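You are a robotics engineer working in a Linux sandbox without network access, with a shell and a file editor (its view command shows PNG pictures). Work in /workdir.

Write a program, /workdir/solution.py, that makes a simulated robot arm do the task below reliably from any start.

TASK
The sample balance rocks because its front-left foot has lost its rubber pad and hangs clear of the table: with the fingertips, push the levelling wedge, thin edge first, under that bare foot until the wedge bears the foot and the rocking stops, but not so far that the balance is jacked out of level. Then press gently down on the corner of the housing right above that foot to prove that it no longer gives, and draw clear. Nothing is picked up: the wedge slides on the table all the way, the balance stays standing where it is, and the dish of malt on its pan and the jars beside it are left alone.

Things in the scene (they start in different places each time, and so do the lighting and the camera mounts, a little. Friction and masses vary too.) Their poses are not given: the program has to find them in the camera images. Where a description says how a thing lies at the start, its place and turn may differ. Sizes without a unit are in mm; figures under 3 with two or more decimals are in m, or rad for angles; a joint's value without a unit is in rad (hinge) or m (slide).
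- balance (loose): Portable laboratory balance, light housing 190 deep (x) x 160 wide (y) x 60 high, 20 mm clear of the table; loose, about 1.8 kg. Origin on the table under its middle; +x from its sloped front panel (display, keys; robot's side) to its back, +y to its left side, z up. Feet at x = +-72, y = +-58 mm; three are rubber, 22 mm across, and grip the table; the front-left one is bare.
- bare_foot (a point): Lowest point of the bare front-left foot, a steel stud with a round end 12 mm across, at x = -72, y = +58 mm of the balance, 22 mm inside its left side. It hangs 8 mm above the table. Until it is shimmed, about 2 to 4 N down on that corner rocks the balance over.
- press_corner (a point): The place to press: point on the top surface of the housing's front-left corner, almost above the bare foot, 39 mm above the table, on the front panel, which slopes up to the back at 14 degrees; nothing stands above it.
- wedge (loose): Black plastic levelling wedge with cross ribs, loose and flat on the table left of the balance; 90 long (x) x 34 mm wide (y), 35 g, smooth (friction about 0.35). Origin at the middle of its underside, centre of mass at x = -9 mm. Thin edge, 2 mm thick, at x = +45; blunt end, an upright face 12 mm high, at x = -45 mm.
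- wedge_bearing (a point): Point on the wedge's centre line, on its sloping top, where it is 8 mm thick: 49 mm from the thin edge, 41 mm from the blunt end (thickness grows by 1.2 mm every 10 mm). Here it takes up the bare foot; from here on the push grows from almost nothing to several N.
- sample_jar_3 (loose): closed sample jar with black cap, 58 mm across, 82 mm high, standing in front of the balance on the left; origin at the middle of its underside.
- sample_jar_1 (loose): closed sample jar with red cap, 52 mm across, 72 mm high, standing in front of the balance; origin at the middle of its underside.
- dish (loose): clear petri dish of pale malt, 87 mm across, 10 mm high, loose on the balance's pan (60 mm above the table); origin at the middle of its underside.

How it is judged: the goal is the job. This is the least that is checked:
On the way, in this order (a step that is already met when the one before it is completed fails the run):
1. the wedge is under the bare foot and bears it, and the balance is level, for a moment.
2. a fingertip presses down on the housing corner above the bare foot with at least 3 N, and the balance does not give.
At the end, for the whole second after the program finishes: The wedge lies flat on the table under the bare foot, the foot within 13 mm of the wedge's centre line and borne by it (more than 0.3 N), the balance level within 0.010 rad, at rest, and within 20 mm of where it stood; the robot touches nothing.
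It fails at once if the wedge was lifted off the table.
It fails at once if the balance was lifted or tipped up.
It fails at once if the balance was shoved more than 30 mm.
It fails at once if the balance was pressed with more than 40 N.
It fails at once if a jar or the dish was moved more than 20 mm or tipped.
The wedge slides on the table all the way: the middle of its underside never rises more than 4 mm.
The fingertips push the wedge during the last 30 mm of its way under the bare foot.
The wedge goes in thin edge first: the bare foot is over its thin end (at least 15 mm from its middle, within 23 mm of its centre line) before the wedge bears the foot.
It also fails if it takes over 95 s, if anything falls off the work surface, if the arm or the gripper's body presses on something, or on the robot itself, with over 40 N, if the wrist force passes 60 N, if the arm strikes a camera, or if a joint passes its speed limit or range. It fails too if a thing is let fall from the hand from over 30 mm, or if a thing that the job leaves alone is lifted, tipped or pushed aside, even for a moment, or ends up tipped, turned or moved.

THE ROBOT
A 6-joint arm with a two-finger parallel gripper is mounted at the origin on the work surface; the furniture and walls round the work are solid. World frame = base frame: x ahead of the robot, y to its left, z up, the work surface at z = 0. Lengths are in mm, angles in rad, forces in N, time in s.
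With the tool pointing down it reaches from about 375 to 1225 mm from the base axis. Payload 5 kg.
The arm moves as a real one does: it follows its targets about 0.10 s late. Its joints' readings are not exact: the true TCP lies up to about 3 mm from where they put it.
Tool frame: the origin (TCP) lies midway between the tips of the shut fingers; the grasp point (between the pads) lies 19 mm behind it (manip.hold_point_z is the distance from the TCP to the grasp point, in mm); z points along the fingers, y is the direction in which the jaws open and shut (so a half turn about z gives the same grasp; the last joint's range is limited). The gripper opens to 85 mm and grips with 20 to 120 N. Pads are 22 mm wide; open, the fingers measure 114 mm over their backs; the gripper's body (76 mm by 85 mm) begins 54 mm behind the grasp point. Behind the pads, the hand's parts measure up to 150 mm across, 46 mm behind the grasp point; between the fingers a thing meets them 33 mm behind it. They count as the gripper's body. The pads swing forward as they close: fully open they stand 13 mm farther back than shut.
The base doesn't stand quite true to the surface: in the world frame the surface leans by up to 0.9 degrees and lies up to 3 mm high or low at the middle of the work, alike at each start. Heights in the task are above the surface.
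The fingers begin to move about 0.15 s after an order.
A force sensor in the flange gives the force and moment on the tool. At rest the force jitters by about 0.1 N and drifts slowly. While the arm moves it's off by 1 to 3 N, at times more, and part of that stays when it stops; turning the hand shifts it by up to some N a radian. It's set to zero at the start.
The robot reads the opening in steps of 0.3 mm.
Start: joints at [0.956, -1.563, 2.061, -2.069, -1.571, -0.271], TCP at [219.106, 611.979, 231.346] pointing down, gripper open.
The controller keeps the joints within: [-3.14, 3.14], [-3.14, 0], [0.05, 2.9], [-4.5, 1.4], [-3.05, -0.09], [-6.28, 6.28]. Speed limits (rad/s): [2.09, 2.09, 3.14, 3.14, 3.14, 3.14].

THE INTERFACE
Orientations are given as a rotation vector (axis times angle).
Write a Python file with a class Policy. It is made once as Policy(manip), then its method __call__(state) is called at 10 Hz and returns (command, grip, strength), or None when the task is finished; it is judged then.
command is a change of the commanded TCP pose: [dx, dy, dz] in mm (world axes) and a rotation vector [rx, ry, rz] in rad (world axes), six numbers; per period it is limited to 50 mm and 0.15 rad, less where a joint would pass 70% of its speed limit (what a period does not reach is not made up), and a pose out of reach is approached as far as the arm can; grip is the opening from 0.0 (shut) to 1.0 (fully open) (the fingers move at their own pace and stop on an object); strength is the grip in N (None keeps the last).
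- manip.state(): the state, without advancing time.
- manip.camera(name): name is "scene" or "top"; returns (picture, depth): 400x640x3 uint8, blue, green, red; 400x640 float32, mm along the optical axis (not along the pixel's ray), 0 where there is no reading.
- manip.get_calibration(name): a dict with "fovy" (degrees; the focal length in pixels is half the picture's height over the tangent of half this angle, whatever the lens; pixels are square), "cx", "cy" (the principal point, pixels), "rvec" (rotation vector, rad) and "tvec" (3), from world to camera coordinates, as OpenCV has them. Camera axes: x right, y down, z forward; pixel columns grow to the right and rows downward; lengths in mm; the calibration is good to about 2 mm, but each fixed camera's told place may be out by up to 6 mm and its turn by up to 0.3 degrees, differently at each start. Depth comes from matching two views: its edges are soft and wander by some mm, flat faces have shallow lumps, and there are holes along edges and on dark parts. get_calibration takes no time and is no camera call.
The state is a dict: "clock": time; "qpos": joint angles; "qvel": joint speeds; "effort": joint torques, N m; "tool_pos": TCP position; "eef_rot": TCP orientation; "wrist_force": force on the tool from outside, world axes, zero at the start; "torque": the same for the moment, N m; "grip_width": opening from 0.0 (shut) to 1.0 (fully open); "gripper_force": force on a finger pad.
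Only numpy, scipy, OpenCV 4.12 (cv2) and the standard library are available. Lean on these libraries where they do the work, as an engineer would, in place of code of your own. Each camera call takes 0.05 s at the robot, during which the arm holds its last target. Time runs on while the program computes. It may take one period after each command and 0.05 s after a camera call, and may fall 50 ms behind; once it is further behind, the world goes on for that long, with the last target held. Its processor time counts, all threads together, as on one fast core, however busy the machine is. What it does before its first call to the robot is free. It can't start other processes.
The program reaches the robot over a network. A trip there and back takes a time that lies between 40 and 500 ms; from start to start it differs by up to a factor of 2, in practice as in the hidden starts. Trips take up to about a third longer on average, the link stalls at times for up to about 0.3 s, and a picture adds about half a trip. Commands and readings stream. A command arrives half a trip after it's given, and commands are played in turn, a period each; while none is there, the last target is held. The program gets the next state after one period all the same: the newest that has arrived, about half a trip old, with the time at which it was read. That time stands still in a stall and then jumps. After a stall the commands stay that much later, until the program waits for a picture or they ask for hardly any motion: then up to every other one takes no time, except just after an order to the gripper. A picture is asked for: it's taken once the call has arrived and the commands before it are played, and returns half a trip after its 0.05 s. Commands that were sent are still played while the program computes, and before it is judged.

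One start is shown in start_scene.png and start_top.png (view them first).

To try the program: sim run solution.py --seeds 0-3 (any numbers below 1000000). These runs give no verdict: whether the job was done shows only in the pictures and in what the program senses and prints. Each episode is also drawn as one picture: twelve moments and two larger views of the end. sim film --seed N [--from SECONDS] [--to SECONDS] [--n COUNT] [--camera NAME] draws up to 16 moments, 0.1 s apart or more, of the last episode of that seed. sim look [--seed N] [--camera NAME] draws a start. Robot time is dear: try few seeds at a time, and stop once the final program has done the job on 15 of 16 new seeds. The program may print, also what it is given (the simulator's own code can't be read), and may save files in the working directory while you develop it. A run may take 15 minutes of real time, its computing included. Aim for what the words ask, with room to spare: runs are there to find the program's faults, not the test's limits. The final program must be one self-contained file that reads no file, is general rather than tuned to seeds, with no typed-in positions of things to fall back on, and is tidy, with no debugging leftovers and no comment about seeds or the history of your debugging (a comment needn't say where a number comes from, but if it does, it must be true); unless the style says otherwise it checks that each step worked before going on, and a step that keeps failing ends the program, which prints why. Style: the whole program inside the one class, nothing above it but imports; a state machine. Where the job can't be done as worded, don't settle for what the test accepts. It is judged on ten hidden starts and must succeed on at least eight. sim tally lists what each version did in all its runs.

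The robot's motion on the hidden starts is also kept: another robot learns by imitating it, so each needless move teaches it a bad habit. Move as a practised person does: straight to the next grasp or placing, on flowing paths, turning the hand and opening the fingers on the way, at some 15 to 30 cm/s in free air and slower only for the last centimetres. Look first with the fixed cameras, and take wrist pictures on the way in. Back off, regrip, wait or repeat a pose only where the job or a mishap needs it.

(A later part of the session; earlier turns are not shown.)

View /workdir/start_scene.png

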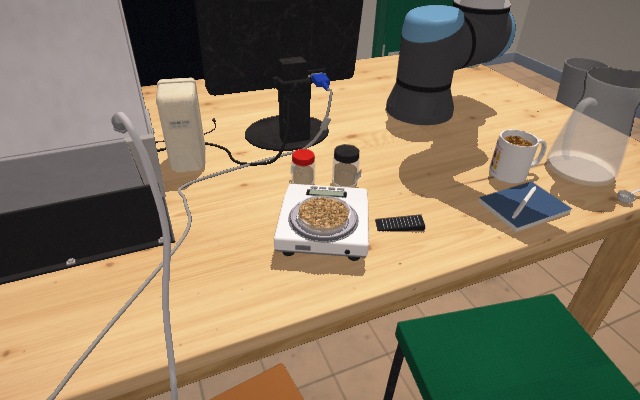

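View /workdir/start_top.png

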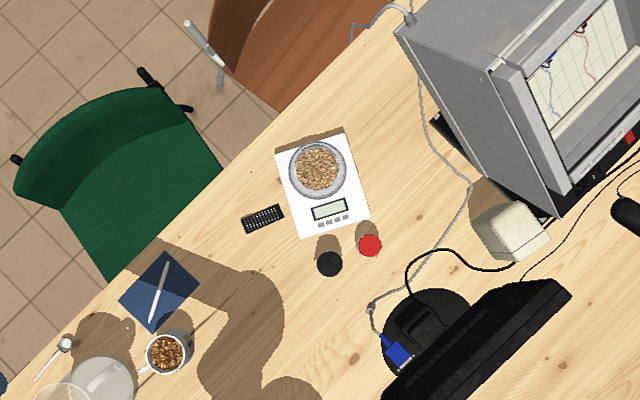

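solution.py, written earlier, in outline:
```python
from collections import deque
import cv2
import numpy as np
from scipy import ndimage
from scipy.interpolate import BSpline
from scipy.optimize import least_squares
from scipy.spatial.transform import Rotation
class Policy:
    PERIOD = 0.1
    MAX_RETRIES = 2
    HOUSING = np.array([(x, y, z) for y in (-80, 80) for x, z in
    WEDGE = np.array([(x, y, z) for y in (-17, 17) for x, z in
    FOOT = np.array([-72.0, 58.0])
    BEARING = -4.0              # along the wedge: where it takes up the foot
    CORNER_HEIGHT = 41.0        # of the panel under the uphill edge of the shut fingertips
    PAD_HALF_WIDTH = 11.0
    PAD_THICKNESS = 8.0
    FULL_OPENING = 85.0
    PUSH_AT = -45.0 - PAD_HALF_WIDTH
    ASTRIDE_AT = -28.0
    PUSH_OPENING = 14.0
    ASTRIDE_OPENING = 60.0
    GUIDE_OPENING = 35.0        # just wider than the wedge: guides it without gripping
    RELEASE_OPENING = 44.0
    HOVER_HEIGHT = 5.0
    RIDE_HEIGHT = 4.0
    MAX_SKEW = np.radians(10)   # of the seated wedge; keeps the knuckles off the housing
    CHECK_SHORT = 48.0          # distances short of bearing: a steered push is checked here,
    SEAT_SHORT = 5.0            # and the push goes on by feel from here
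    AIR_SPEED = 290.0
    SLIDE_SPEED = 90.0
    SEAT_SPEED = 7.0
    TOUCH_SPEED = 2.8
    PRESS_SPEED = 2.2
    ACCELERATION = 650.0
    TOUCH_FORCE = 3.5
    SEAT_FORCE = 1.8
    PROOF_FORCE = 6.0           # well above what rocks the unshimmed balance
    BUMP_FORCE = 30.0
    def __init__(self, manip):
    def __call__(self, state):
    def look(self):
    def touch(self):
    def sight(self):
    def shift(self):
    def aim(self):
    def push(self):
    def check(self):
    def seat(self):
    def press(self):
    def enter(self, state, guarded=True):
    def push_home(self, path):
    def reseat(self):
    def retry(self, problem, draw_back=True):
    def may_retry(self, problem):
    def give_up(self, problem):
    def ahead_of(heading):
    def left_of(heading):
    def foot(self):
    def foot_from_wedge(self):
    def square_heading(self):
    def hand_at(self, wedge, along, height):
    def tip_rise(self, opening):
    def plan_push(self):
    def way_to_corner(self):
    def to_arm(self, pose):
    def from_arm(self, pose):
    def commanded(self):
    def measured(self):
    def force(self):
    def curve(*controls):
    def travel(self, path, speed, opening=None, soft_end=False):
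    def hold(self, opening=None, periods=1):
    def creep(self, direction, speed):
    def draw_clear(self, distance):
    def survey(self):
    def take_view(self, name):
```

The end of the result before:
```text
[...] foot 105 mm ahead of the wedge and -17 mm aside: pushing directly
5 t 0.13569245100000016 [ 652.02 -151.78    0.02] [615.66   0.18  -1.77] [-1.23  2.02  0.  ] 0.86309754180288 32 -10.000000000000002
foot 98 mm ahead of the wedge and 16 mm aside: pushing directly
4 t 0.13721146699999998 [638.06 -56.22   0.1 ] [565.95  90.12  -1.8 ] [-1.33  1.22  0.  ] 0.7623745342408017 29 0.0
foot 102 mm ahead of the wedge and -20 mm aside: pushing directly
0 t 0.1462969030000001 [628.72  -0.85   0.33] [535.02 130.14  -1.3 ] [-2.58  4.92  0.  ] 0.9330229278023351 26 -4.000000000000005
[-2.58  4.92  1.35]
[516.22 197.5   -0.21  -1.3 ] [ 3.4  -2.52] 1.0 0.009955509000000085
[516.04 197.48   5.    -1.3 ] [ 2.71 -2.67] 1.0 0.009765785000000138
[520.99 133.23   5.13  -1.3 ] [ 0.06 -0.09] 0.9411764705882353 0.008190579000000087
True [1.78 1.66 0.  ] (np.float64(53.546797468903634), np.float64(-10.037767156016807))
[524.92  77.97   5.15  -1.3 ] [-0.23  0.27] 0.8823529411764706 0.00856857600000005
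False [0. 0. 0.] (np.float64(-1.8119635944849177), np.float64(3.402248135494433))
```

```bash
cd /workdir; mkdir -p logs; cat > wrap.txt <<'E'

import pickle
Base=Policy
class Rec:
    def __init__(s,m): s.m=m; s.pics=[]
    def camera(s,n):
        r=s.m.camera(n); s.pics.append((n,r,s.m.state())); return r
    def __getattr__(s,a): return getattr(s.m,a)
class Policy(Base):
    def __init__(s,m):
        super().__init__(Rec(m)); s.log=[]; s.fin=False; s.name=None
    def fit_fingertip(s,h):
        r=super().fit_fingertip(h); print('  tip',np.round(h[:2]-r[0][:2],1),'q %.2f'%r[1],'level %.2f'%s.offset[2],'at',np.round(s.target[:2])); return r
    def track_wedge(s,against=None):
        w=s.wedge.copy(); r=super().track_wedge(against); print('  track',r,np.round((s.wedge-w)*[1,1,57.3],1),np.round(s.foot_from_wedge(),1),'effort %.2f'%s.plan_push()[1]); return r
    def __call__(s,st):
        c=super().__call__(st)
        s.log.append((getattr(s.state,'__name__','end'),len(s.route),s.commanded(),s.measured(),s.opening,st,s.tare))
        if s.name is None:
            s.name='%d_%d'%tuple(s.balance[:2]) if s.balance is not None else 'x'; s.b0=s.balance; print('  log',s.name)
        if c is None and not s.fin:
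            s.fin=True; print('  done at %.1f'%st['clock'])
            a=s.commanded(); s.travel(s.curve(a,a+[0,170,0,0]),290); s.hold(None,2); c=super().__call__(st)
        elif c is None:
            top=s.take_view('top'); cl=s.cloud(top,2); top['table']=s.fit_table(cl.reshape(-1,3)); b=s.find_balance(top,cl)
            pickle.dump((s.log,s.manip.pics,{n:s.manip.get_calibration(n) for n in('top','scene')},b,top['table']),open('logs/%s.pkl'%s.name,'wb'))
        return c
E
cat > fin.py <<'E'
import pickle,sys,numpy as np,cv2
from solution import Policy
out=[]
for n in sys.argv[1:]:
    log,pics,cal,b,table=pickle.load(open(f'logs/{n}.pkl','rb'))
    class M:
        def camera(s,k): return s.p
        def get_calibration(s,k): return cal[k]
    m=M(); p=Policy(m); m.p=pics[0][1]; v=p.take_view('top'); v['table']=table; b0=p.find_balance(v,p.cloud(v,2))
    m.p=pics[-1][1]; v=p.take_view('top'); v['table']=table; p.balance=b
    h=[l for l in log if l[0]=='seat'][-1][2][3]
    p.wedge=np.r_[p.foot()+p.ahead_of(h)*7,h]
    pts,nor=p.outline(v,p.WEDGE,p.wedge); k=pts[:,0]<-33
    for r in(4,2): p.wedge,q=p.snap(v,pts[k],nor[k],p.wedge,p.lightness(v),r,free=2)
    print(n,'balance moved',np.round((b-b0)*[1,1,57.3],1),'foot along/aside',np.round(p.foot_from_wedge(),1),'q %.2f'%q,'skew %.0f'%np.degrees(h-p.square_heading()))
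    im=cv2.resize(m.p[0],None,fx=5,fy=5,interpolation=cv2.INTER_CUBIC)
    px=(p.project(v,p.place(p.WEDGE,p.wedge,table))+.5)*5; cv2.polylines(im,[cv2.convexHull(px.astype('i4'))],1,(255,0,0))
    c=((p.project(v,np.r_[p.foot(),8])+.5)*5).astype(int); cv2.circle(im,tuple(c),5,(0,0,255),-1); out.append(im[c[1]-160:c[1]+160,c[0]-170:c[0]+150])
cv2.imwrite('o.png',np.hstack(out))
E
cat > show.py <<'E'
import pickle,sys,numpy as np
np.set_printoptions(precision=2,suppress=True,linewidth=200)
for t,n,c,m,o,st,tare in pickle.load(open(f'logs/{sys.argv[1]}.pkl','rb'))[0]:
    if len(sys.argv)<3 or t in sys.argv[2:]: print(t,n,'%.2f'%st['clock'],c,(m-c)[:3],st['wrist_force'],o,'%.1f'%(85*st['grip_width']))
E
cat solution.py wrap.txt > dev.py; sim run dev.py --seeds 0-2
```

```text
seed 0: ran (18.07 s, 0.11 s of it while the program computed)
  peaks (forces smoothed over 0.04 s; joint_speed as a share of its limit): {'wrist_N': 13.08, 'joint_speed': 0.25}
  printed:
    foot 103 mm ahead of the wedge and -66 mm aside: lining it up first
      log 672_-132
      tip [1.4 1.6] q 1.00 level 1.62 at [649.  61.]
      track True [ 2.  -0.4  2.6] [107.4  -6.7] effort 0.29
    wedge bears: 3.3 N, +3.9 mm from where expected
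    corner is firm: 7.8 N, sank 0.5 mm, 40.7 mm above the table
      done at 15.2
seed 1: ran (15.55 s, 0.09 s of it while the program computed)
  peaks (forces smoothed over 0.04 s; joint_speed as a share of its limit): {'wrist_N': 21.87, 'joint_speed': 0.27}
  printed:
    foot 102 mm ahead of the wedge and -20 mm aside: pushing directly
      log 628_0
      tip [ 2.1 -2.6] q 1.00 level 0.95 at [514. 203.]
      track True [0.1 0.  0. ] [47.7 -8.9] effort 0.96
    wedge bears: 3.9 N, +1.7 mm from where expected
    corner is firm: 8.0 N, sank 0.5 mm, 41.9 mm above the table
      done at 12.7
seed 2: ran (16.84 s, 0.07 s of it while the program computed)
  peaks (forces smoothed over 0.04 s; joint_speed as a share of its limit): {'wrist_N': 13.93, 'joint_speed': 0.26}
  printed:
    foot 115 mm ahead of the wedge and -5 mm aside: pushing directly
      log 650_-184
      tip [-0.9 -1.5] q 1.00 level 0.59 at [634.  42.]
      track True [-0.1  0.   0. ] [47.5 -3.7] effort 0.55
    wedge bears: 4.6 N, +3.7 mm from where expected
    corner is firm: 9.7 N, sank 0.4 mm, 41.6 mm above the table
      done at 14.0
seed 0 drawn, picture: /workdir/pics/film_11_0.png
seed 1 drawn, picture: /workdir/pics/film_11_1.png
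seed 2 drawn, picture: /workdir/pics/film_11_2.png
3 run
```

```bash
cd /workdir; python3 fin.py 672_-132 628_0 650_-184; python3 show.py 672_-132;  python3 show.py 650_-184 seat | tail -22
```

View /workdir/o.png

View /workdir/pics/film_11_0.png

```text
672_-132 balance moved [0.1 0.  0. ] foot along/aside [-3.   0.6] q 1.00 skew -0
628_0 balance moved [ 0.1 -0.1  0.1] foot along/aside [-2.2  0.3] q 1.00 skew -3
650_-184 balance moved [-0.2  0.1 -0. ] foot along/aside [-3.  -0.4] q 1.00 skew -10
touch 33 0.00 [217.67 608.09 228.24  -1.91] [-3.3   4.24  0.53] [0. 0. 0.] 60.0 85.0
touch 32 0.45 [222.19 602.3  227.51  -1.91] [-7.74  9.97  1.27] [-0.23  0.41  0.31] 60.0 85.0
touch 31 0.55 [231.46 590.41 225.97  -1.89] [-15.2   19.55   2.52] [-0.81  0.57 -0.79] 60.0 85.0
touch 30 0.65 [244.79 573.3  223.69  -1.88] [-24.72  31.75   4.18] [-1.26  2.01  0.44] 60.0 73.9
touch 29 0.75 [261.44 551.94 220.73  -1.86] [-34.28  44.     5.92] [-2.54  0.82  0.49] 60.0 60.6
touch 28 0.85 [278.75 529.75 217.5   -1.84] [-40.21  51.85   7.34] [-0.79  0.08  0.23] 60.0 60.1
touch 27 0.95 [296.04 507.57 214.1   -1.82] [-42.52  54.98   8.15] [-1.83 -0.33 -0.74] 60.0 60.1
touch 26 1.05 [313.31 485.41 210.53  -1.8 ] [-42.97  55.63   8.65] [-1.04  0.57 -0.15] 60.0 60.1
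touch 25 1.15 [330.58 463.27 206.77  -1.78] [-42.98  55.65   9.1 ] [-0.48  0.36 -0.24] 60.0 60.1
touch 24 1.25 [347.82 441.15 202.81  -1.76] [-42.94  55.61   9.57] [-1.79  0.23  0.2 ] 60.0 60.1
touch 23 1.35 [365.05 419.06 198.63  -1.74] [-42.9   55.57  10.09] [-2.13  1.14 -1.78] 60.0 60.1
touch 22 1.44 [382.25 396.99 194.2   -1.72] [-44.29  57.35  10.97] [-1.32 -0.77 -0.31] 60.0 60.1
touch 21 1.55 [399.42 374.96 189.52  -1.7 ] [-42.8   55.45  11.26] [-2.08  1.36 -0.06] 60.0 60.1
touch 20 1.65 [416.57 352.97 184.54  -1.68] [-42.74  55.38  11.92] [-1.51  1.79  0.41] 60.0 60.1
touch 19 1.75 [433.68 331.02 179.25  -1.66] [-42.65  55.3   12.68] [-2.45  1.62 -1.03] 60.0 60.1
touch 18 1.85 [450.75 309.13 173.6   -1.64] [-42.58  55.18  13.47] [-1.48  0.2  -0.73] 60.0 60.1
touch 17 1.95 [467.76 287.31 167.54  -1.62] [-42.48  55.04  14.39] [-1.02  0.82 -0.85] 60.0 60.1
touch 16 2.05 [484.71 265.57 161.04  -1.6 ] [-42.34  54.89  15.42] [-1.27  0.34  0.07] 60.0 60.1
touch 15 2.15 [501.58 243.92 154.02  -1.58] [-42.18  54.68  16.58] [-3.97  1.43 -0.64] 60.0 60.1
touch 14 2.25 [518.36 222.41 146.39  -1.56] [-41.98  54.42  17.96] [-3.04  0.27  0.98] 60.0 60.1
touch 13 2.35 [535.   201.06 138.06  -1.54] [-41.71  54.08  19.54] [-3.25  0.04 -0.71] 60.0 60.1
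touch 12 2.45 [551.48 179.92 128.88  -1.52] [-41.36  53.64  21.4 ] [-3.92  1.42 -0.5 ] 60.0 60.1
touch 11 2.54 [567.73 159.08 118.67  -1.5 ] [-42.29  54.83  24.34] [-5.62  0.1   0.02] 60.0 60.1
touch 10 2.65 [583.64 138.67 107.17  -1.48] [-40.26  52.22  26.4 ] [-3.67  0.14 -0.12] 60.0 60.1
touch 9 2.74 [599.06 118.89  94.01  -1.46] [-40.66  52.75  30.73] [-3.82  1.62 -1.53] 60.0 60.1
touch 8 2.85 [613.69 100.12  78.66  -1.44] [-37.85  49.14  34.39] [-4.01 -1.23  0.83] 60.0 60.1
touch 7 2.95 [626.93  83.15  60.34  -1.43] [-35.4   46.01  40.39] [-3.91  0.14  1.06] 60.0 60.1
touch 6 3.05 [636.4   71.    41.29  -1.42] [-29.83  38.88  45.18] [-4.16 -1.51  1.07] 60.0 60.1
touch 5 3.15 [641.43  64.55  24.92  -1.41] [-20.93  27.48  44.75] [-3.86 -0.33 -0.57] 60.0 60.1
touch 4 3.24 [643.42  62.    13.27  -1.41] [-12.55  16.61  39.4 ] [-3.85 -1.22  0.29] 60.0 60.1
touch 3 3.35 [644.01  61.23   6.42  -1.41] [-5.29  6.97 27.06] [-4.69 -2.38 -0.36] 60.0 60.1
touch 2 3.44 [644.16  61.04   2.65  -1.41] [-2.2   2.75 17.8 ] [-4.94 -0.49  0.08] 60.0 60.1
touch 1 3.55 [644.19  61.     1.    -1.41] [-0.71  0.71  9.16] [-4.75 -0.7  -1.4 ] 60.0 60.1
touch 0 3.64 [644.2   60.99  -0.22  -1.41] [-0.31  0.2   5.24] [-5.1  -0.74 -1.55] 60.0 60.1
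touch 0 3.75 [644.2   60.99  -0.22  -1.41] [-0.15  0.05  2.1 ] [-4.98  0.14 -1.12] 60.0 60.1
touch 0 3.85 [644.2   60.99  -0.5   -1.41] [-0.05  0.01  0.9 ] [-5.06 -0.49 -0.01] 60.0 60.1
touch 0 3.95 [644.2   60.99  -0.78  -1.41] [-0.05  0.01  0.59] [-5.2  -0.14 -0.13] 60.0 60.1
touch 0 4.05 [644.2   60.99  -1.06  -1.41] [-0.    0.01  0.68] [-5.27 -0.07 -0.15] 60.0 60.1
touch 0 4.15 [644.2   60.99  -1.34  -1.41] [0.  0.  0.7] [-5.43  0.32  0.15] 60.0 60.1
touch 0 4.25 [644.2   60.99  -1.62  -1.41] [0.   0.   0.71] [-4.83  0.07  0.21] 60.0 60.1
touch 0 4.34 [644.2   60.99  -1.9   -1.41] [0.   0.01 0.73] [-5.09 -0.08 -0.36] 60.0 60.1
touch 0 4.44 [644.2   60.99  -2.18  -1.41] [-0.    0.    0.73] [-4.88 -0.14 -0.39] 60.0 60.1
touch 0 4.55 [644.2   60.99  -2.46  -1.41] [-0.  -0.   0.7] [-4.88  0.09  0.01] 60.0 60.1
touch 0 4.65 [644.2   60.99  -2.74  -1.41] [-0.   0.   0.7] [-5.   -0.   -0.21] 60.0 60.1
touch 0 4.75 [644.2   60.99  -3.02  -1.41] [-0.    0.01  0.7 ] [-5.16 -0.49  0.3 ] 60.0 60.1
touch 0 4.85 [644.2   60.99  -3.3   -1.41] [0.   0.01 0.71] [-5.14 -0.54 -0.26] 60.0 60.1
touch 0 4.95 [644.2   60.99  -3.58  -1.41] [-0.    0.01  0.71] [-5.07  0.11 -0.36] 60.0 60.1
touch 0 5.05 [644.2   60.99  -3.86  -1.41] [-0.    0.    0.71] [-5.46 -0.23 -0.1 ] 60.0 60.1
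touch 0 5.15 [644.2   60.99  -4.14  -1.41] [0.   0.   0.71] [-5.69 -0.31 -0.23] 60.0 60.1
sight 3 5.25 [644.2   60.99  -3.59  -1.41] [ 0.08  0.   -1.63] [-9.35 -0.59  7.38] 60.0 60.1
sight 2 5.35 [644.2   60.99   1.83  -1.41] [ 0.16 -0.   -7.12] [-12.     0.6   13.14] 60.0 60.1
sight 1 5.45 [644.2   60.99   4.    -1.41] [-0.05  0.02 -8.43] [-5.25 -0.52 -0.45] 60.0 60.1
sight 0 5.55 [644.2   60.99   4.    -1.41] [-0.11  0.01 -4.81] [-4.97  0.14  0.64] 60.0 60.1
aim 16 5.65 [642.79  59.43   4.02  -1.41] [ 0.1  -0.01  0.01] [-5.64 -0.04  0.22] 35.0 60.1
aim 15 5.89 [642.79  59.43   4.02  -1.41] [0.01 0.   0.02] [-5.06 -0.24 -0.51] 35.0 60.1
aim 14 5.99 [640.25  59.22   4.02  -1.42] [2.54 0.21 0.01] [-4.68  0.14 -0.85] 35.0 60.1
aim 13 6.09 [633.15  58.63   4.02  -1.44] [9.62 0.79 0.02] [-4.21 -0.26 -0.81] 35.0 48.2
aim 12 6.18 [625.3   57.99   4.01  -1.47] [16.27  1.32  0.04] [-4.04 -0.13  0.  ] 35.0 35.5
aim 11 6.29 [617.46  57.34   4.01  -1.5 ] [19.02  1.53  0.03] [-4.72 -0.6   0.18] 35.0 34.9
aim 10 6.39 [609.61  56.69   4.    -1.53] [19.63  1.6   0.02] [-4.16 -0.61 -0.49] 35.0 34.9
aim 9 6.49 [602.51  56.11   4.    -1.56] [18.93  1.55  0.02] [-4.76  0.07 -0.94] 35.0 34.9
aim 8 6.59 [599.97  55.9    4.    -1.57] [13.63  1.11  0.01] [-4.08 -0.1  -0.72] 35.0 34.9
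aim 7 6.69 [599.97  55.9    4.    -1.57] [6.23 0.52 0.  ] [-2.61  0.43 -0.06] 44.0 34.9
aim 6 6.79 [599.97  55.9    4.    -1.57] [1.63 0.16 0.02] [-4.31 -0.07 -0.38] 44.0 34.9
aim 5 6.89 [599.97  58.96   4.    -1.57] [ 0.15 -3.03 -0.01] [-3.45  0.4   0.21] 44.0 34.9
aim 4 6.99 [599.95  68.16   4.    -1.57] [  0.02 -12.16   0.01] [-3.23  0.32 -0.1 ] 44.0 43.7
aim 3 7.09 [599.94  81.95   4.    -1.57] [  0.05 -24.24   0.01] [-4.09 -0.19 -0.04] 44.0 43.9
aim 2 7.18 [599.93  91.14   4.    -1.57] [  0.09 -27.9    0.01] [-3.7  -0.1   0.13] 44.0 43.9
aim 1 7.28 [599.92  94.21   4.    -1.57] [  0.11 -20.06   0.  ] [-3.03 -0.13 -0.43] 44.0 43.9
aim 0 7.39 [599.92  94.21   4.    -1.57] [ 0.04 -8.1   0.01] [-3.59  1.38  0.87] 14.0 43.9
seat 15 7.49 [599.58  91.41   4.    -1.55] [0.33 2.75 0.01] [-3.28  1.26  0.35] 14.0 43.9
seat 14 7.73 [599.38  83.46   4.    -1.52] [ 0.54 10.69  0.01] [-2.89  1.21 -0.25] 14.0 25.9
seat 13 7.83 [599.62  74.69   4.    -1.53] [ 0.11 17.88  0.01] [-3.44  1.42  0.26] 14.0 14.3
seat 12 7.93 [599.82  65.91   4.    -1.53] [-0.34 21.24  0.  ] [-3.68  1.96 -0.12] 14.0 14.0
seat 11 8.03 [600.    57.13   4.    -1.54] [-0.48 22.67  0.  ] [-3.93  0.57 -0.79] 14.0 14.0
seat 10 8.13 [600.13  48.35   4.    -1.54] [-0.39 22.03  0.01] [-4.11  0.11 -0.48] 14.0 14.0
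seat 9 8.23 [600.23  39.57   4.    -1.54] [-0.3  22.03  0.01] [-4.16  0.21  0.73] 14.0 14.0
seat 8 8.33 [600.3   30.79   4.    -1.55] [-0.22 22.02  0.  ] [-3.52 -1.13  0.7 ] 14.0 14.0
seat 7 8.43 [600.33  22.01   4.    -1.55] [-0.12 22.02  0.01] [-4.32 -0.3  -0.01] 14.0 14.0
seat 6 8.53 [600.33  13.23   4.    -1.56] [-0.04 22.02  0.01] [-3.49  1.52 -0.69] 14.0 14.0
seat 5 8.63 [600.3    4.45   4.    -1.56] [ 0.05 22.02  0.  ] [-3.68 -0.58 -1.06] 14.0 14.0
seat 4 8.73 [600.23  -4.32   4.    -1.56] [ 0.14 22.    0.01] [-2.42  0.82  0.23] 14.0 14.0
seat 3 8.83 [600.15 -11.14   4.    -1.57] [ 0.2  20.04  0.01] [-3.9   0.69 -0.62] 14.0 14.0
seat 2 8.93 [600.1  -14.92   4.    -1.57] [ 0.2  15.08  0.01] [-5.12  0.1   0.  ] 14.0 14.0
seat 1 9.03 [600.07 -16.67   4.    -1.57] [0.15 9.16 0.01] [-3.67 -0.98  0.87] 14.0 14.0
seat 0 9.12 [600.05 -17.77   4.    -1.57] [0.11 5.33 0.01] [-3.45  0.25  0.5 ] 14.0 14.0
seat 0 9.22 [600.05 -17.99   4.    -1.57] [0.06 2.52 0.01] [-3.97 -0.07 -0.18] 14.0 14.0
seat 0 9.33 [600.05 -18.69   4.    -1.57] [0.02 1.53 0.  ] [-3.18  0.6   0.03] 14.0 14.0
seat 0 9.43 [600.06 -19.39   4.    -1.57] [0.01 1.56 0.  ] [-3.32  0.48 -0.13] 14.0 14.0
seat 0 9.53 [600.06 -20.09   4.    -1.57] [-0.    1.74  0.  ] [-2.86  0.21 -0.65] 14.0 14.0
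seat 0 9.63 [600.06 -20.79   4.    -1.57] [-0.    2.08  0.  ] [-3.23  0.52 -0.31] 14.0 14.0
seat 0 9.73 [600.06 -21.49   4.    -1.57] [-0.01  2.21  0.  ] [-3.44  0.14 -0.39] 14.0 14.0
seat 0 9.83 [600.06 -22.19   4.    -1.57] [-0.01  2.23 -0.  ] [-3.32  0.02  0.22] 14.0 14.0
seat 0 9.93 [600.06 -22.89   4.    -1.57] [-0.    2.29  0.01] [-3.05  0.08  0.27] 14.0 14.0
seat 0 10.03 [600.06 -23.59   4.    -1.57] [0.   2.23 0.  ] [-3.71  0.43 -0.32] 14.0 14.0
seat 0 10.13 [600.06 -24.29   4.    -1.57] [0.   2.23 0.01] [-3.01  0.55 -0.08] 14.0 14.0
seat 0 10.23 [600.06 -24.99   4.    -1.57] [-0.    2.23  0.  ] [-3.54  0.4   0.  ] 14.0 14.0
seat 0 10.33 [600.06 -25.69   4.    -1.57] [0.   2.24 0.01] [-3.13  0.39 -0.1 ] 14.0 14.0
seat 0 10.43 [600.06 -26.39   4.    -1.57] [0.   2.24 0.01] [-3.22  0.67 -0.04] 14.0 14.0
seat 0 10.53 [600.06 -27.09   4.    -1.57] [-0.01  2.27 -0.  ] [-3.4   1.53  0.16] 14.0 14.0
seat 0 10.62 [600.06 -27.09   4.    -1.57] [-0.    1.66  0.  ] [-3.4   1.97  0.79] 14.0 14.0
seat 0 10.73 [600.06 -27.09   4.    -1.57] [-0.01  0.95 -0.  ] [-3.43  2.66  0.68] 14.0 14.0
press 12 10.83 [600.06 -24.75   5.46  -1.57] [-0.01 -1.97 -1.47] [-3.69  3.4   1.42] 0.0 14.0
press 11 10.93 [600.06 -22.24  13.63  -1.57] [-0.01 -4.63 -9.64] [-3.38  3.73  1.21] 0.0 14.0
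press 10 11.03 [600.06 -21.17  27.95  -1.57] [ -0.03  -5.46 -23.82] [-3.67 -0.1  -0.08] 0.0 14.0
press 9 11.13 [600.06 -22.09  45.14  -1.57] [ -0.14  -2.92 -39.28] [-3.96 -0.52 -1.25] 0.0 11.6
press 8 11.23 [600.06 -27.1   56.53  -1.57] [ -0.26   4.33 -43.68] [-3.95  1.16 -1.48] 0.0 0.3
press 7 11.33 [600.07 -35.87  62.97  -1.57] [ -0.18  14.3  -37.23] [-4.57  0.37 -1.3 ] 0.0 0.0
press 6 11.43 [600.09 -49.77  64.97  -1.57] [  0.01  27.49 -24.65] [-3.12 -0.48 -1.47] 0.0 0.0
press 5 11.53 [600.11 -63.69  62.25  -1.57] [ 0.19 37.41 -9.1 ] [-3.73  0.98  0.04] 0.0 0.0
press 4 11.63 [600.12 -71.43  55.98  -1.57] [ 0.21 36.4   5.43] [-3.88  0.43  1.84] 0.0 0.0
press 3 11.73 [600.12 -74.03  50.03  -1.57] [ 0.25 26.5  14.16] [-2.43 -0.55  0.96] 0.0 0.0
press 2 11.83 [600.12 -74.64  46.38  -1.57] [ 0.28 13.97 16.02] [-3.97 -1.03  0.07] 0.0 0.0
press 1 11.93 [600.12 -74.76  44.31  -1.57] [ 0.19  5.33 12.81] [-2.14 -0.95  0.09] 0.0 0.0
press 0 12.03 [600.12 -74.77  43.5   -1.57] [0.02 1.52 7.82] [-3.59 -0.81 -1.14] 0.0 0.0
press 0 12.13 [600.12 -74.77  43.5   -1.57] [-0.06  0.35  3.69] [-3.48  0.1  -0.67] 0.0 0.0
press 0 12.23 [600.12 -74.77  43.5   -1.57] [-0.07  0.07  1.29] [-3.53  0.61 -0.09] 0.0 0.0
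press 0 12.33 [600.12 -74.77  43.28  -1.57] [-0.06  0.02  0.44] [-3.63  1.04  0.39] 0.0 0.0
press 0 12.43 [600.12 -74.77  43.06  -1.57] [-0.03  0.01  0.44] [-4.14  0.89  0.26] 0.0 0.0
press 0 12.53 [600.12 -74.77  42.84  -1.57] [-0.    0.    0.64] [-3.92  0.73  0.1 ] 0.0 0.0
press 0 12.62 [600.12 -74.77  42.62  -1.57] [0.   0.01 0.71] [-3.79  0.72  0.23] 0.0 0.0
press 0 12.73 [600.12 -74.77  42.4   -1.57] [0.  0.  0.7] [-4.06  0.76  0.13] 0.0 0.0
press 0 12.83 [600.12 -74.77  42.18  -1.57] [0.   0.01 0.7 ] [-3.49  0.74  0.39] 0.0 0.0
press 0 12.93 [600.12 -74.77  41.96  -1.57] [0.  0.  0.7] [-3.71  0.7   0.21] 0.0 0.0
press 0 13.03 [600.12 -74.77  41.74  -1.57] [0.   0.01 0.7 ] [-3.33  0.43  0.35] 0.0 0.0
press 0 13.13 [600.12 -74.77  41.52  -1.57] [0.  0.  0.7] [-3.48  0.54  0.64] 0.0 0.0
press 0 13.23 [600.12 -74.77  41.3   -1.57] [-0.   0.   0.7] [-3.28  0.45  0.2 ] 0.0 0.0
press 0 13.32 [600.12 -74.77  41.08  -1.57] [0.   0.   0.72] [-3.71 -0.12  0.06] 0.0 0.0
press 0 13.43 [600.12 -74.77  40.86  -1.57] [0.  0.  0.7] [-4.18  0.47  0.42] 0.0 0.0
press 0 13.53 [600.12 -74.77  40.64  -1.57] [0.  0.  0.7] [-3.85  0.67  0.03] 0.0 0.0
press 0 13.63 [600.12 -74.77  40.42  -1.57] [0.   0.01 0.7 ] [-3.83  0.17  0.34] 0.0 0.0
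press 0 13.72 [600.12 -74.77  40.42  -1.57] [ 0.05 -0.01  0.55] [-4.39  0.21  1.71] 0.0 -0.0
press 0 13.83 [600.12 -74.77  40.41  -1.57] [ 0.11 -0.03  0.4 ] [-5.22  0.84  4.35] 0.0 -0.0
press 0 13.93 [600.12 -74.77  40.41  -1.57] [ 0.17 -0.04  0.28] [-6.02  1.84  7.23] 0.0 -0.0
press 0 14.03 [600.12 -74.77  40.41  -1.57] [ 0.19 -0.04  0.27] [-6.38  1.71  7.36] 0.0 -0.0
press 0 14.13 [600.12 -74.77  40.41  -1.57] [ 0.19 -0.04  0.26] [-6.33  1.76  7.38] 0.0 -0.0
press 0 14.23 [600.12 -74.77  40.41  -1.57] [ 0.19 -0.04  0.27] [-6.5   1.56  7.7 ] 0.0 -0.0
end 8 14.33 [600.12 -74.77  42.99  -1.57] [ 0.18 -0.04 -2.32] [-6.46  1.77  7.42] 0.0 -0.0
end 7 14.43 [600.12 -74.77  50.73  -1.57] [  0.19  -0.04 -10.05] [-6.43  1.31  7.05] 0.0 -0.0
end 6 14.53 [600.12 -74.77  63.63  -1.57] [  0.1   -0.01 -22.74] [-4.77  0.97  3.08] 0.0 -0.0
end 5 14.63 [600.12 -74.63  81.03  -1.57] [ -0.14  -0.09 -37.94] [-3.61 -0.28 -1.62] 0.0 0.0
end 4 14.73 [600.12 -71.49  95.07  -1.57] [ -0.2   -3.21 -45.17] [-3.71 -0.11 -1.08] 0.0 0.0
end 3 14.83 [600.11 -64.9  103.94  -1.57] [ -0.15  -9.8  -42.14] [-4.39  0.12 -1.66] 0.0 0.0
end 2 14.93 [600.1  -54.99 108.82  -1.57] [  0.08 -19.32 -31.14] [-3.45 -0.2  -0.38] 0.0 0.0
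end 1 15.03 [600.09 -47.36 109.93  -1.57] [  0.28 -24.31 -17.84] [-3.72 -1.2   0.58] 0.0 0.0
end 0 15.13 [600.08 -44.77 110.    -1.57] [  0.31 -20.91  -7.99] [-5.05 -0.23  0.24] 0.0 0.0
end 0 15.23 [600.08 -44.77 110.    -1.57] [  0.25 -12.16  -2.37] [-2.8   0.31 -0.12] 0.0 0.0
end 11 15.33 [600.08 -33.32 110.    -1.57] [  0.13 -16.    -0.35] [-3.96  1.21 -0.6 ] 0.0 0.0
end 10 15.43 [600.08 -19.   110.    -1.57] [  0.06 -26.34   0.02] [-3.41 -0.13 -0.56] 0.0 0.0
end 9 15.53 [600.08   1.03 110.    -1.57] [  0.04 -42.8    0.03] [-3.79 -1.3  -0.61] 0.0 0.0
end 8 15.62 [600.08  26.62 110.    -1.57] [  0.07 -61.52   0.01] [-1.9  -0.6  -0.23] 0.0 0.0
end 7 15.73 [600.08  53.84 110.    -1.57] [  0.13 -74.57   0.01] [-2.14 -1.02  0.2 ] 0.0 0.0
end 6 15.83 [600.08  79.43 110.    -1.57] [  0.2  -81.14   0.01] [-3.04 -0.55  0.2 ] 0.0 0.0
end 5 15.93 [600.08  99.46 110.    -1.57] [  0.27 -76.98   0.01] [-3.16 -0.19 -0.86] 0.0 0.0
end 4 16.03 [600.08 113.78 110.    -1.57] [  0.27 -64.82   0.02] [-2.32 -0.04  0.21] 0.0 0.0
end 3 16.13 [600.08 122.34 110.    -1.57] [  0.2  -48.02   0.02] [-3.08  0.72 -0.94] 0.0 0.0
end 2 16.23 [600.08 125.23 110.    -1.57] [  0.12 -30.02   0.02] [-3.55  0.83 -0.53] 0.0 0.0
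end 1 16.33 [600.08 125.23 110.    -1.57] [  0.04 -14.71   0.02] [-3.47  1.    0.22] 0.0 0.0
end 0 16.40 [600.08 125.23 110.    -1.57] [ 0.01 -7.68  0.01] [-4.49  0.36 -0.21] 0.0 0.0
end 0 16.53 [600.08 125.23 110.    -1.57] [-0.02 -0.95  0.  ] [-3.57  0.72 -0.08] 0.0 0.0
seat 5 7.97 [592.44 -50.65   4.    -1.74] [ 6.91 17.91  0.  ] [0.26 0.32 0.05] 14.0 14.0
seat 4 8.07 [589.43 -58.84   4.    -1.73] [ 8.84 23.34  0.01] [0.1  1.96 0.92] 14.0 14.0
seat 3 8.18 [587.02 -65.62   4.    -1.72] [ 8.49 22.98  0.01] [ 0.19  0.14 -0.15] 14.0 14.0
seat 2 8.28 [585.68 -69.46   4.    -1.72] [ 6.82 18.85  0.01] [-0.07  0.1   0.2 ] 14.0 14.0
seat 1 8.38 [584.95 -71.6    4.    -1.72] [ 4.65 13.09  0.  ] [-0.16  0.38 -0.22] 14.0 14.0
seat 0 8.47 [584.66 -72.43   4.    -1.71] [ 2.61  7.45 -0.  ] [ 1.17 -0.7   0.59] 14.0 14.0
seat 0 8.57 [584.66 -72.43   4.    -1.71] [1.19 3.37 0.01] [ 0.22 -0.26 -1.07] 14.0 14.0
seat 0 8.68 [584.56 -73.12   4.    -1.71] [0.5  1.82 0.  ] [0.52 0.55 0.21] 14.0 14.0
seat 0 8.77 [584.46 -73.82   4.    -1.71] [0.29 1.61 0.  ] [ 0.11 -0.11 -0.61] 14.0 14.0
seat 0 8.88 [584.36 -74.51   4.    -1.71] [0.29 1.96 0.01] [ 0.91  0.14 -0.34] 14.0 14.0
seat 0 8.97 [584.26 -75.2    4.    -1.71] [0.31 2.07 0.01] [ 0.99  0.16 -0.18] 14.0 14.0
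seat 0 9.07 [584.16 -75.89   4.    -1.71] [0.32 2.15 0.01] [ 0.54  0.09 -0.24] 14.0 14.0
seat 0 9.18 [584.06 -76.59   4.    -1.71] [0.31 2.09 0.  ] [ 0.48  0.18 -0.35] 14.0 14.0
seat 0 9.28 [583.96 -77.28   4.    -1.71] [0.3  2.09 0.  ] [ 0.83 -0.   -0.48] 14.0 14.0
seat 0 9.37 [583.86 -77.97   4.    -1.71] [0.32 2.14 0.01] [ 0.16  0.64 -0.16] 14.0 14.0
seat 0 9.47 [583.76 -78.67   4.    -1.71] [0.31 2.09 0.01] [0.34 0.17 0.11] 14.0 14.0
seat 0 9.57 [583.66 -79.36   4.    -1.71] [0.31 2.09 0.  ] [-0.18 -0.24  0.12] 14.0 14.0
seat 0 9.68 [583.56 -80.05   4.    -1.71] [0.31 2.1  0.01] [-0.01  1.04  0.7 ] 14.0 14.0
seat 0 9.78 [583.46 -80.74   4.    -1.71] [0.31 2.12 0.  ] [0.3  1.   0.48] 14.0 14.0
seat 0 9.88 [583.36 -81.44   4.    -1.71] [0.32 2.15 0.01] [0.23 1.74 0.11] 14.0 14.0
seat 0 9.97 [583.36 -81.44   4.    -1.71] [0.22 1.51 0.  ] [0.86 1.99 0.63] 14.0 14.0
seat 0 10.07 [583.36 -81.44   4.    -1.71] [ 0.13  0.86 -0.  ] [0.61 3.42 0.67] 14.0 14.0
```

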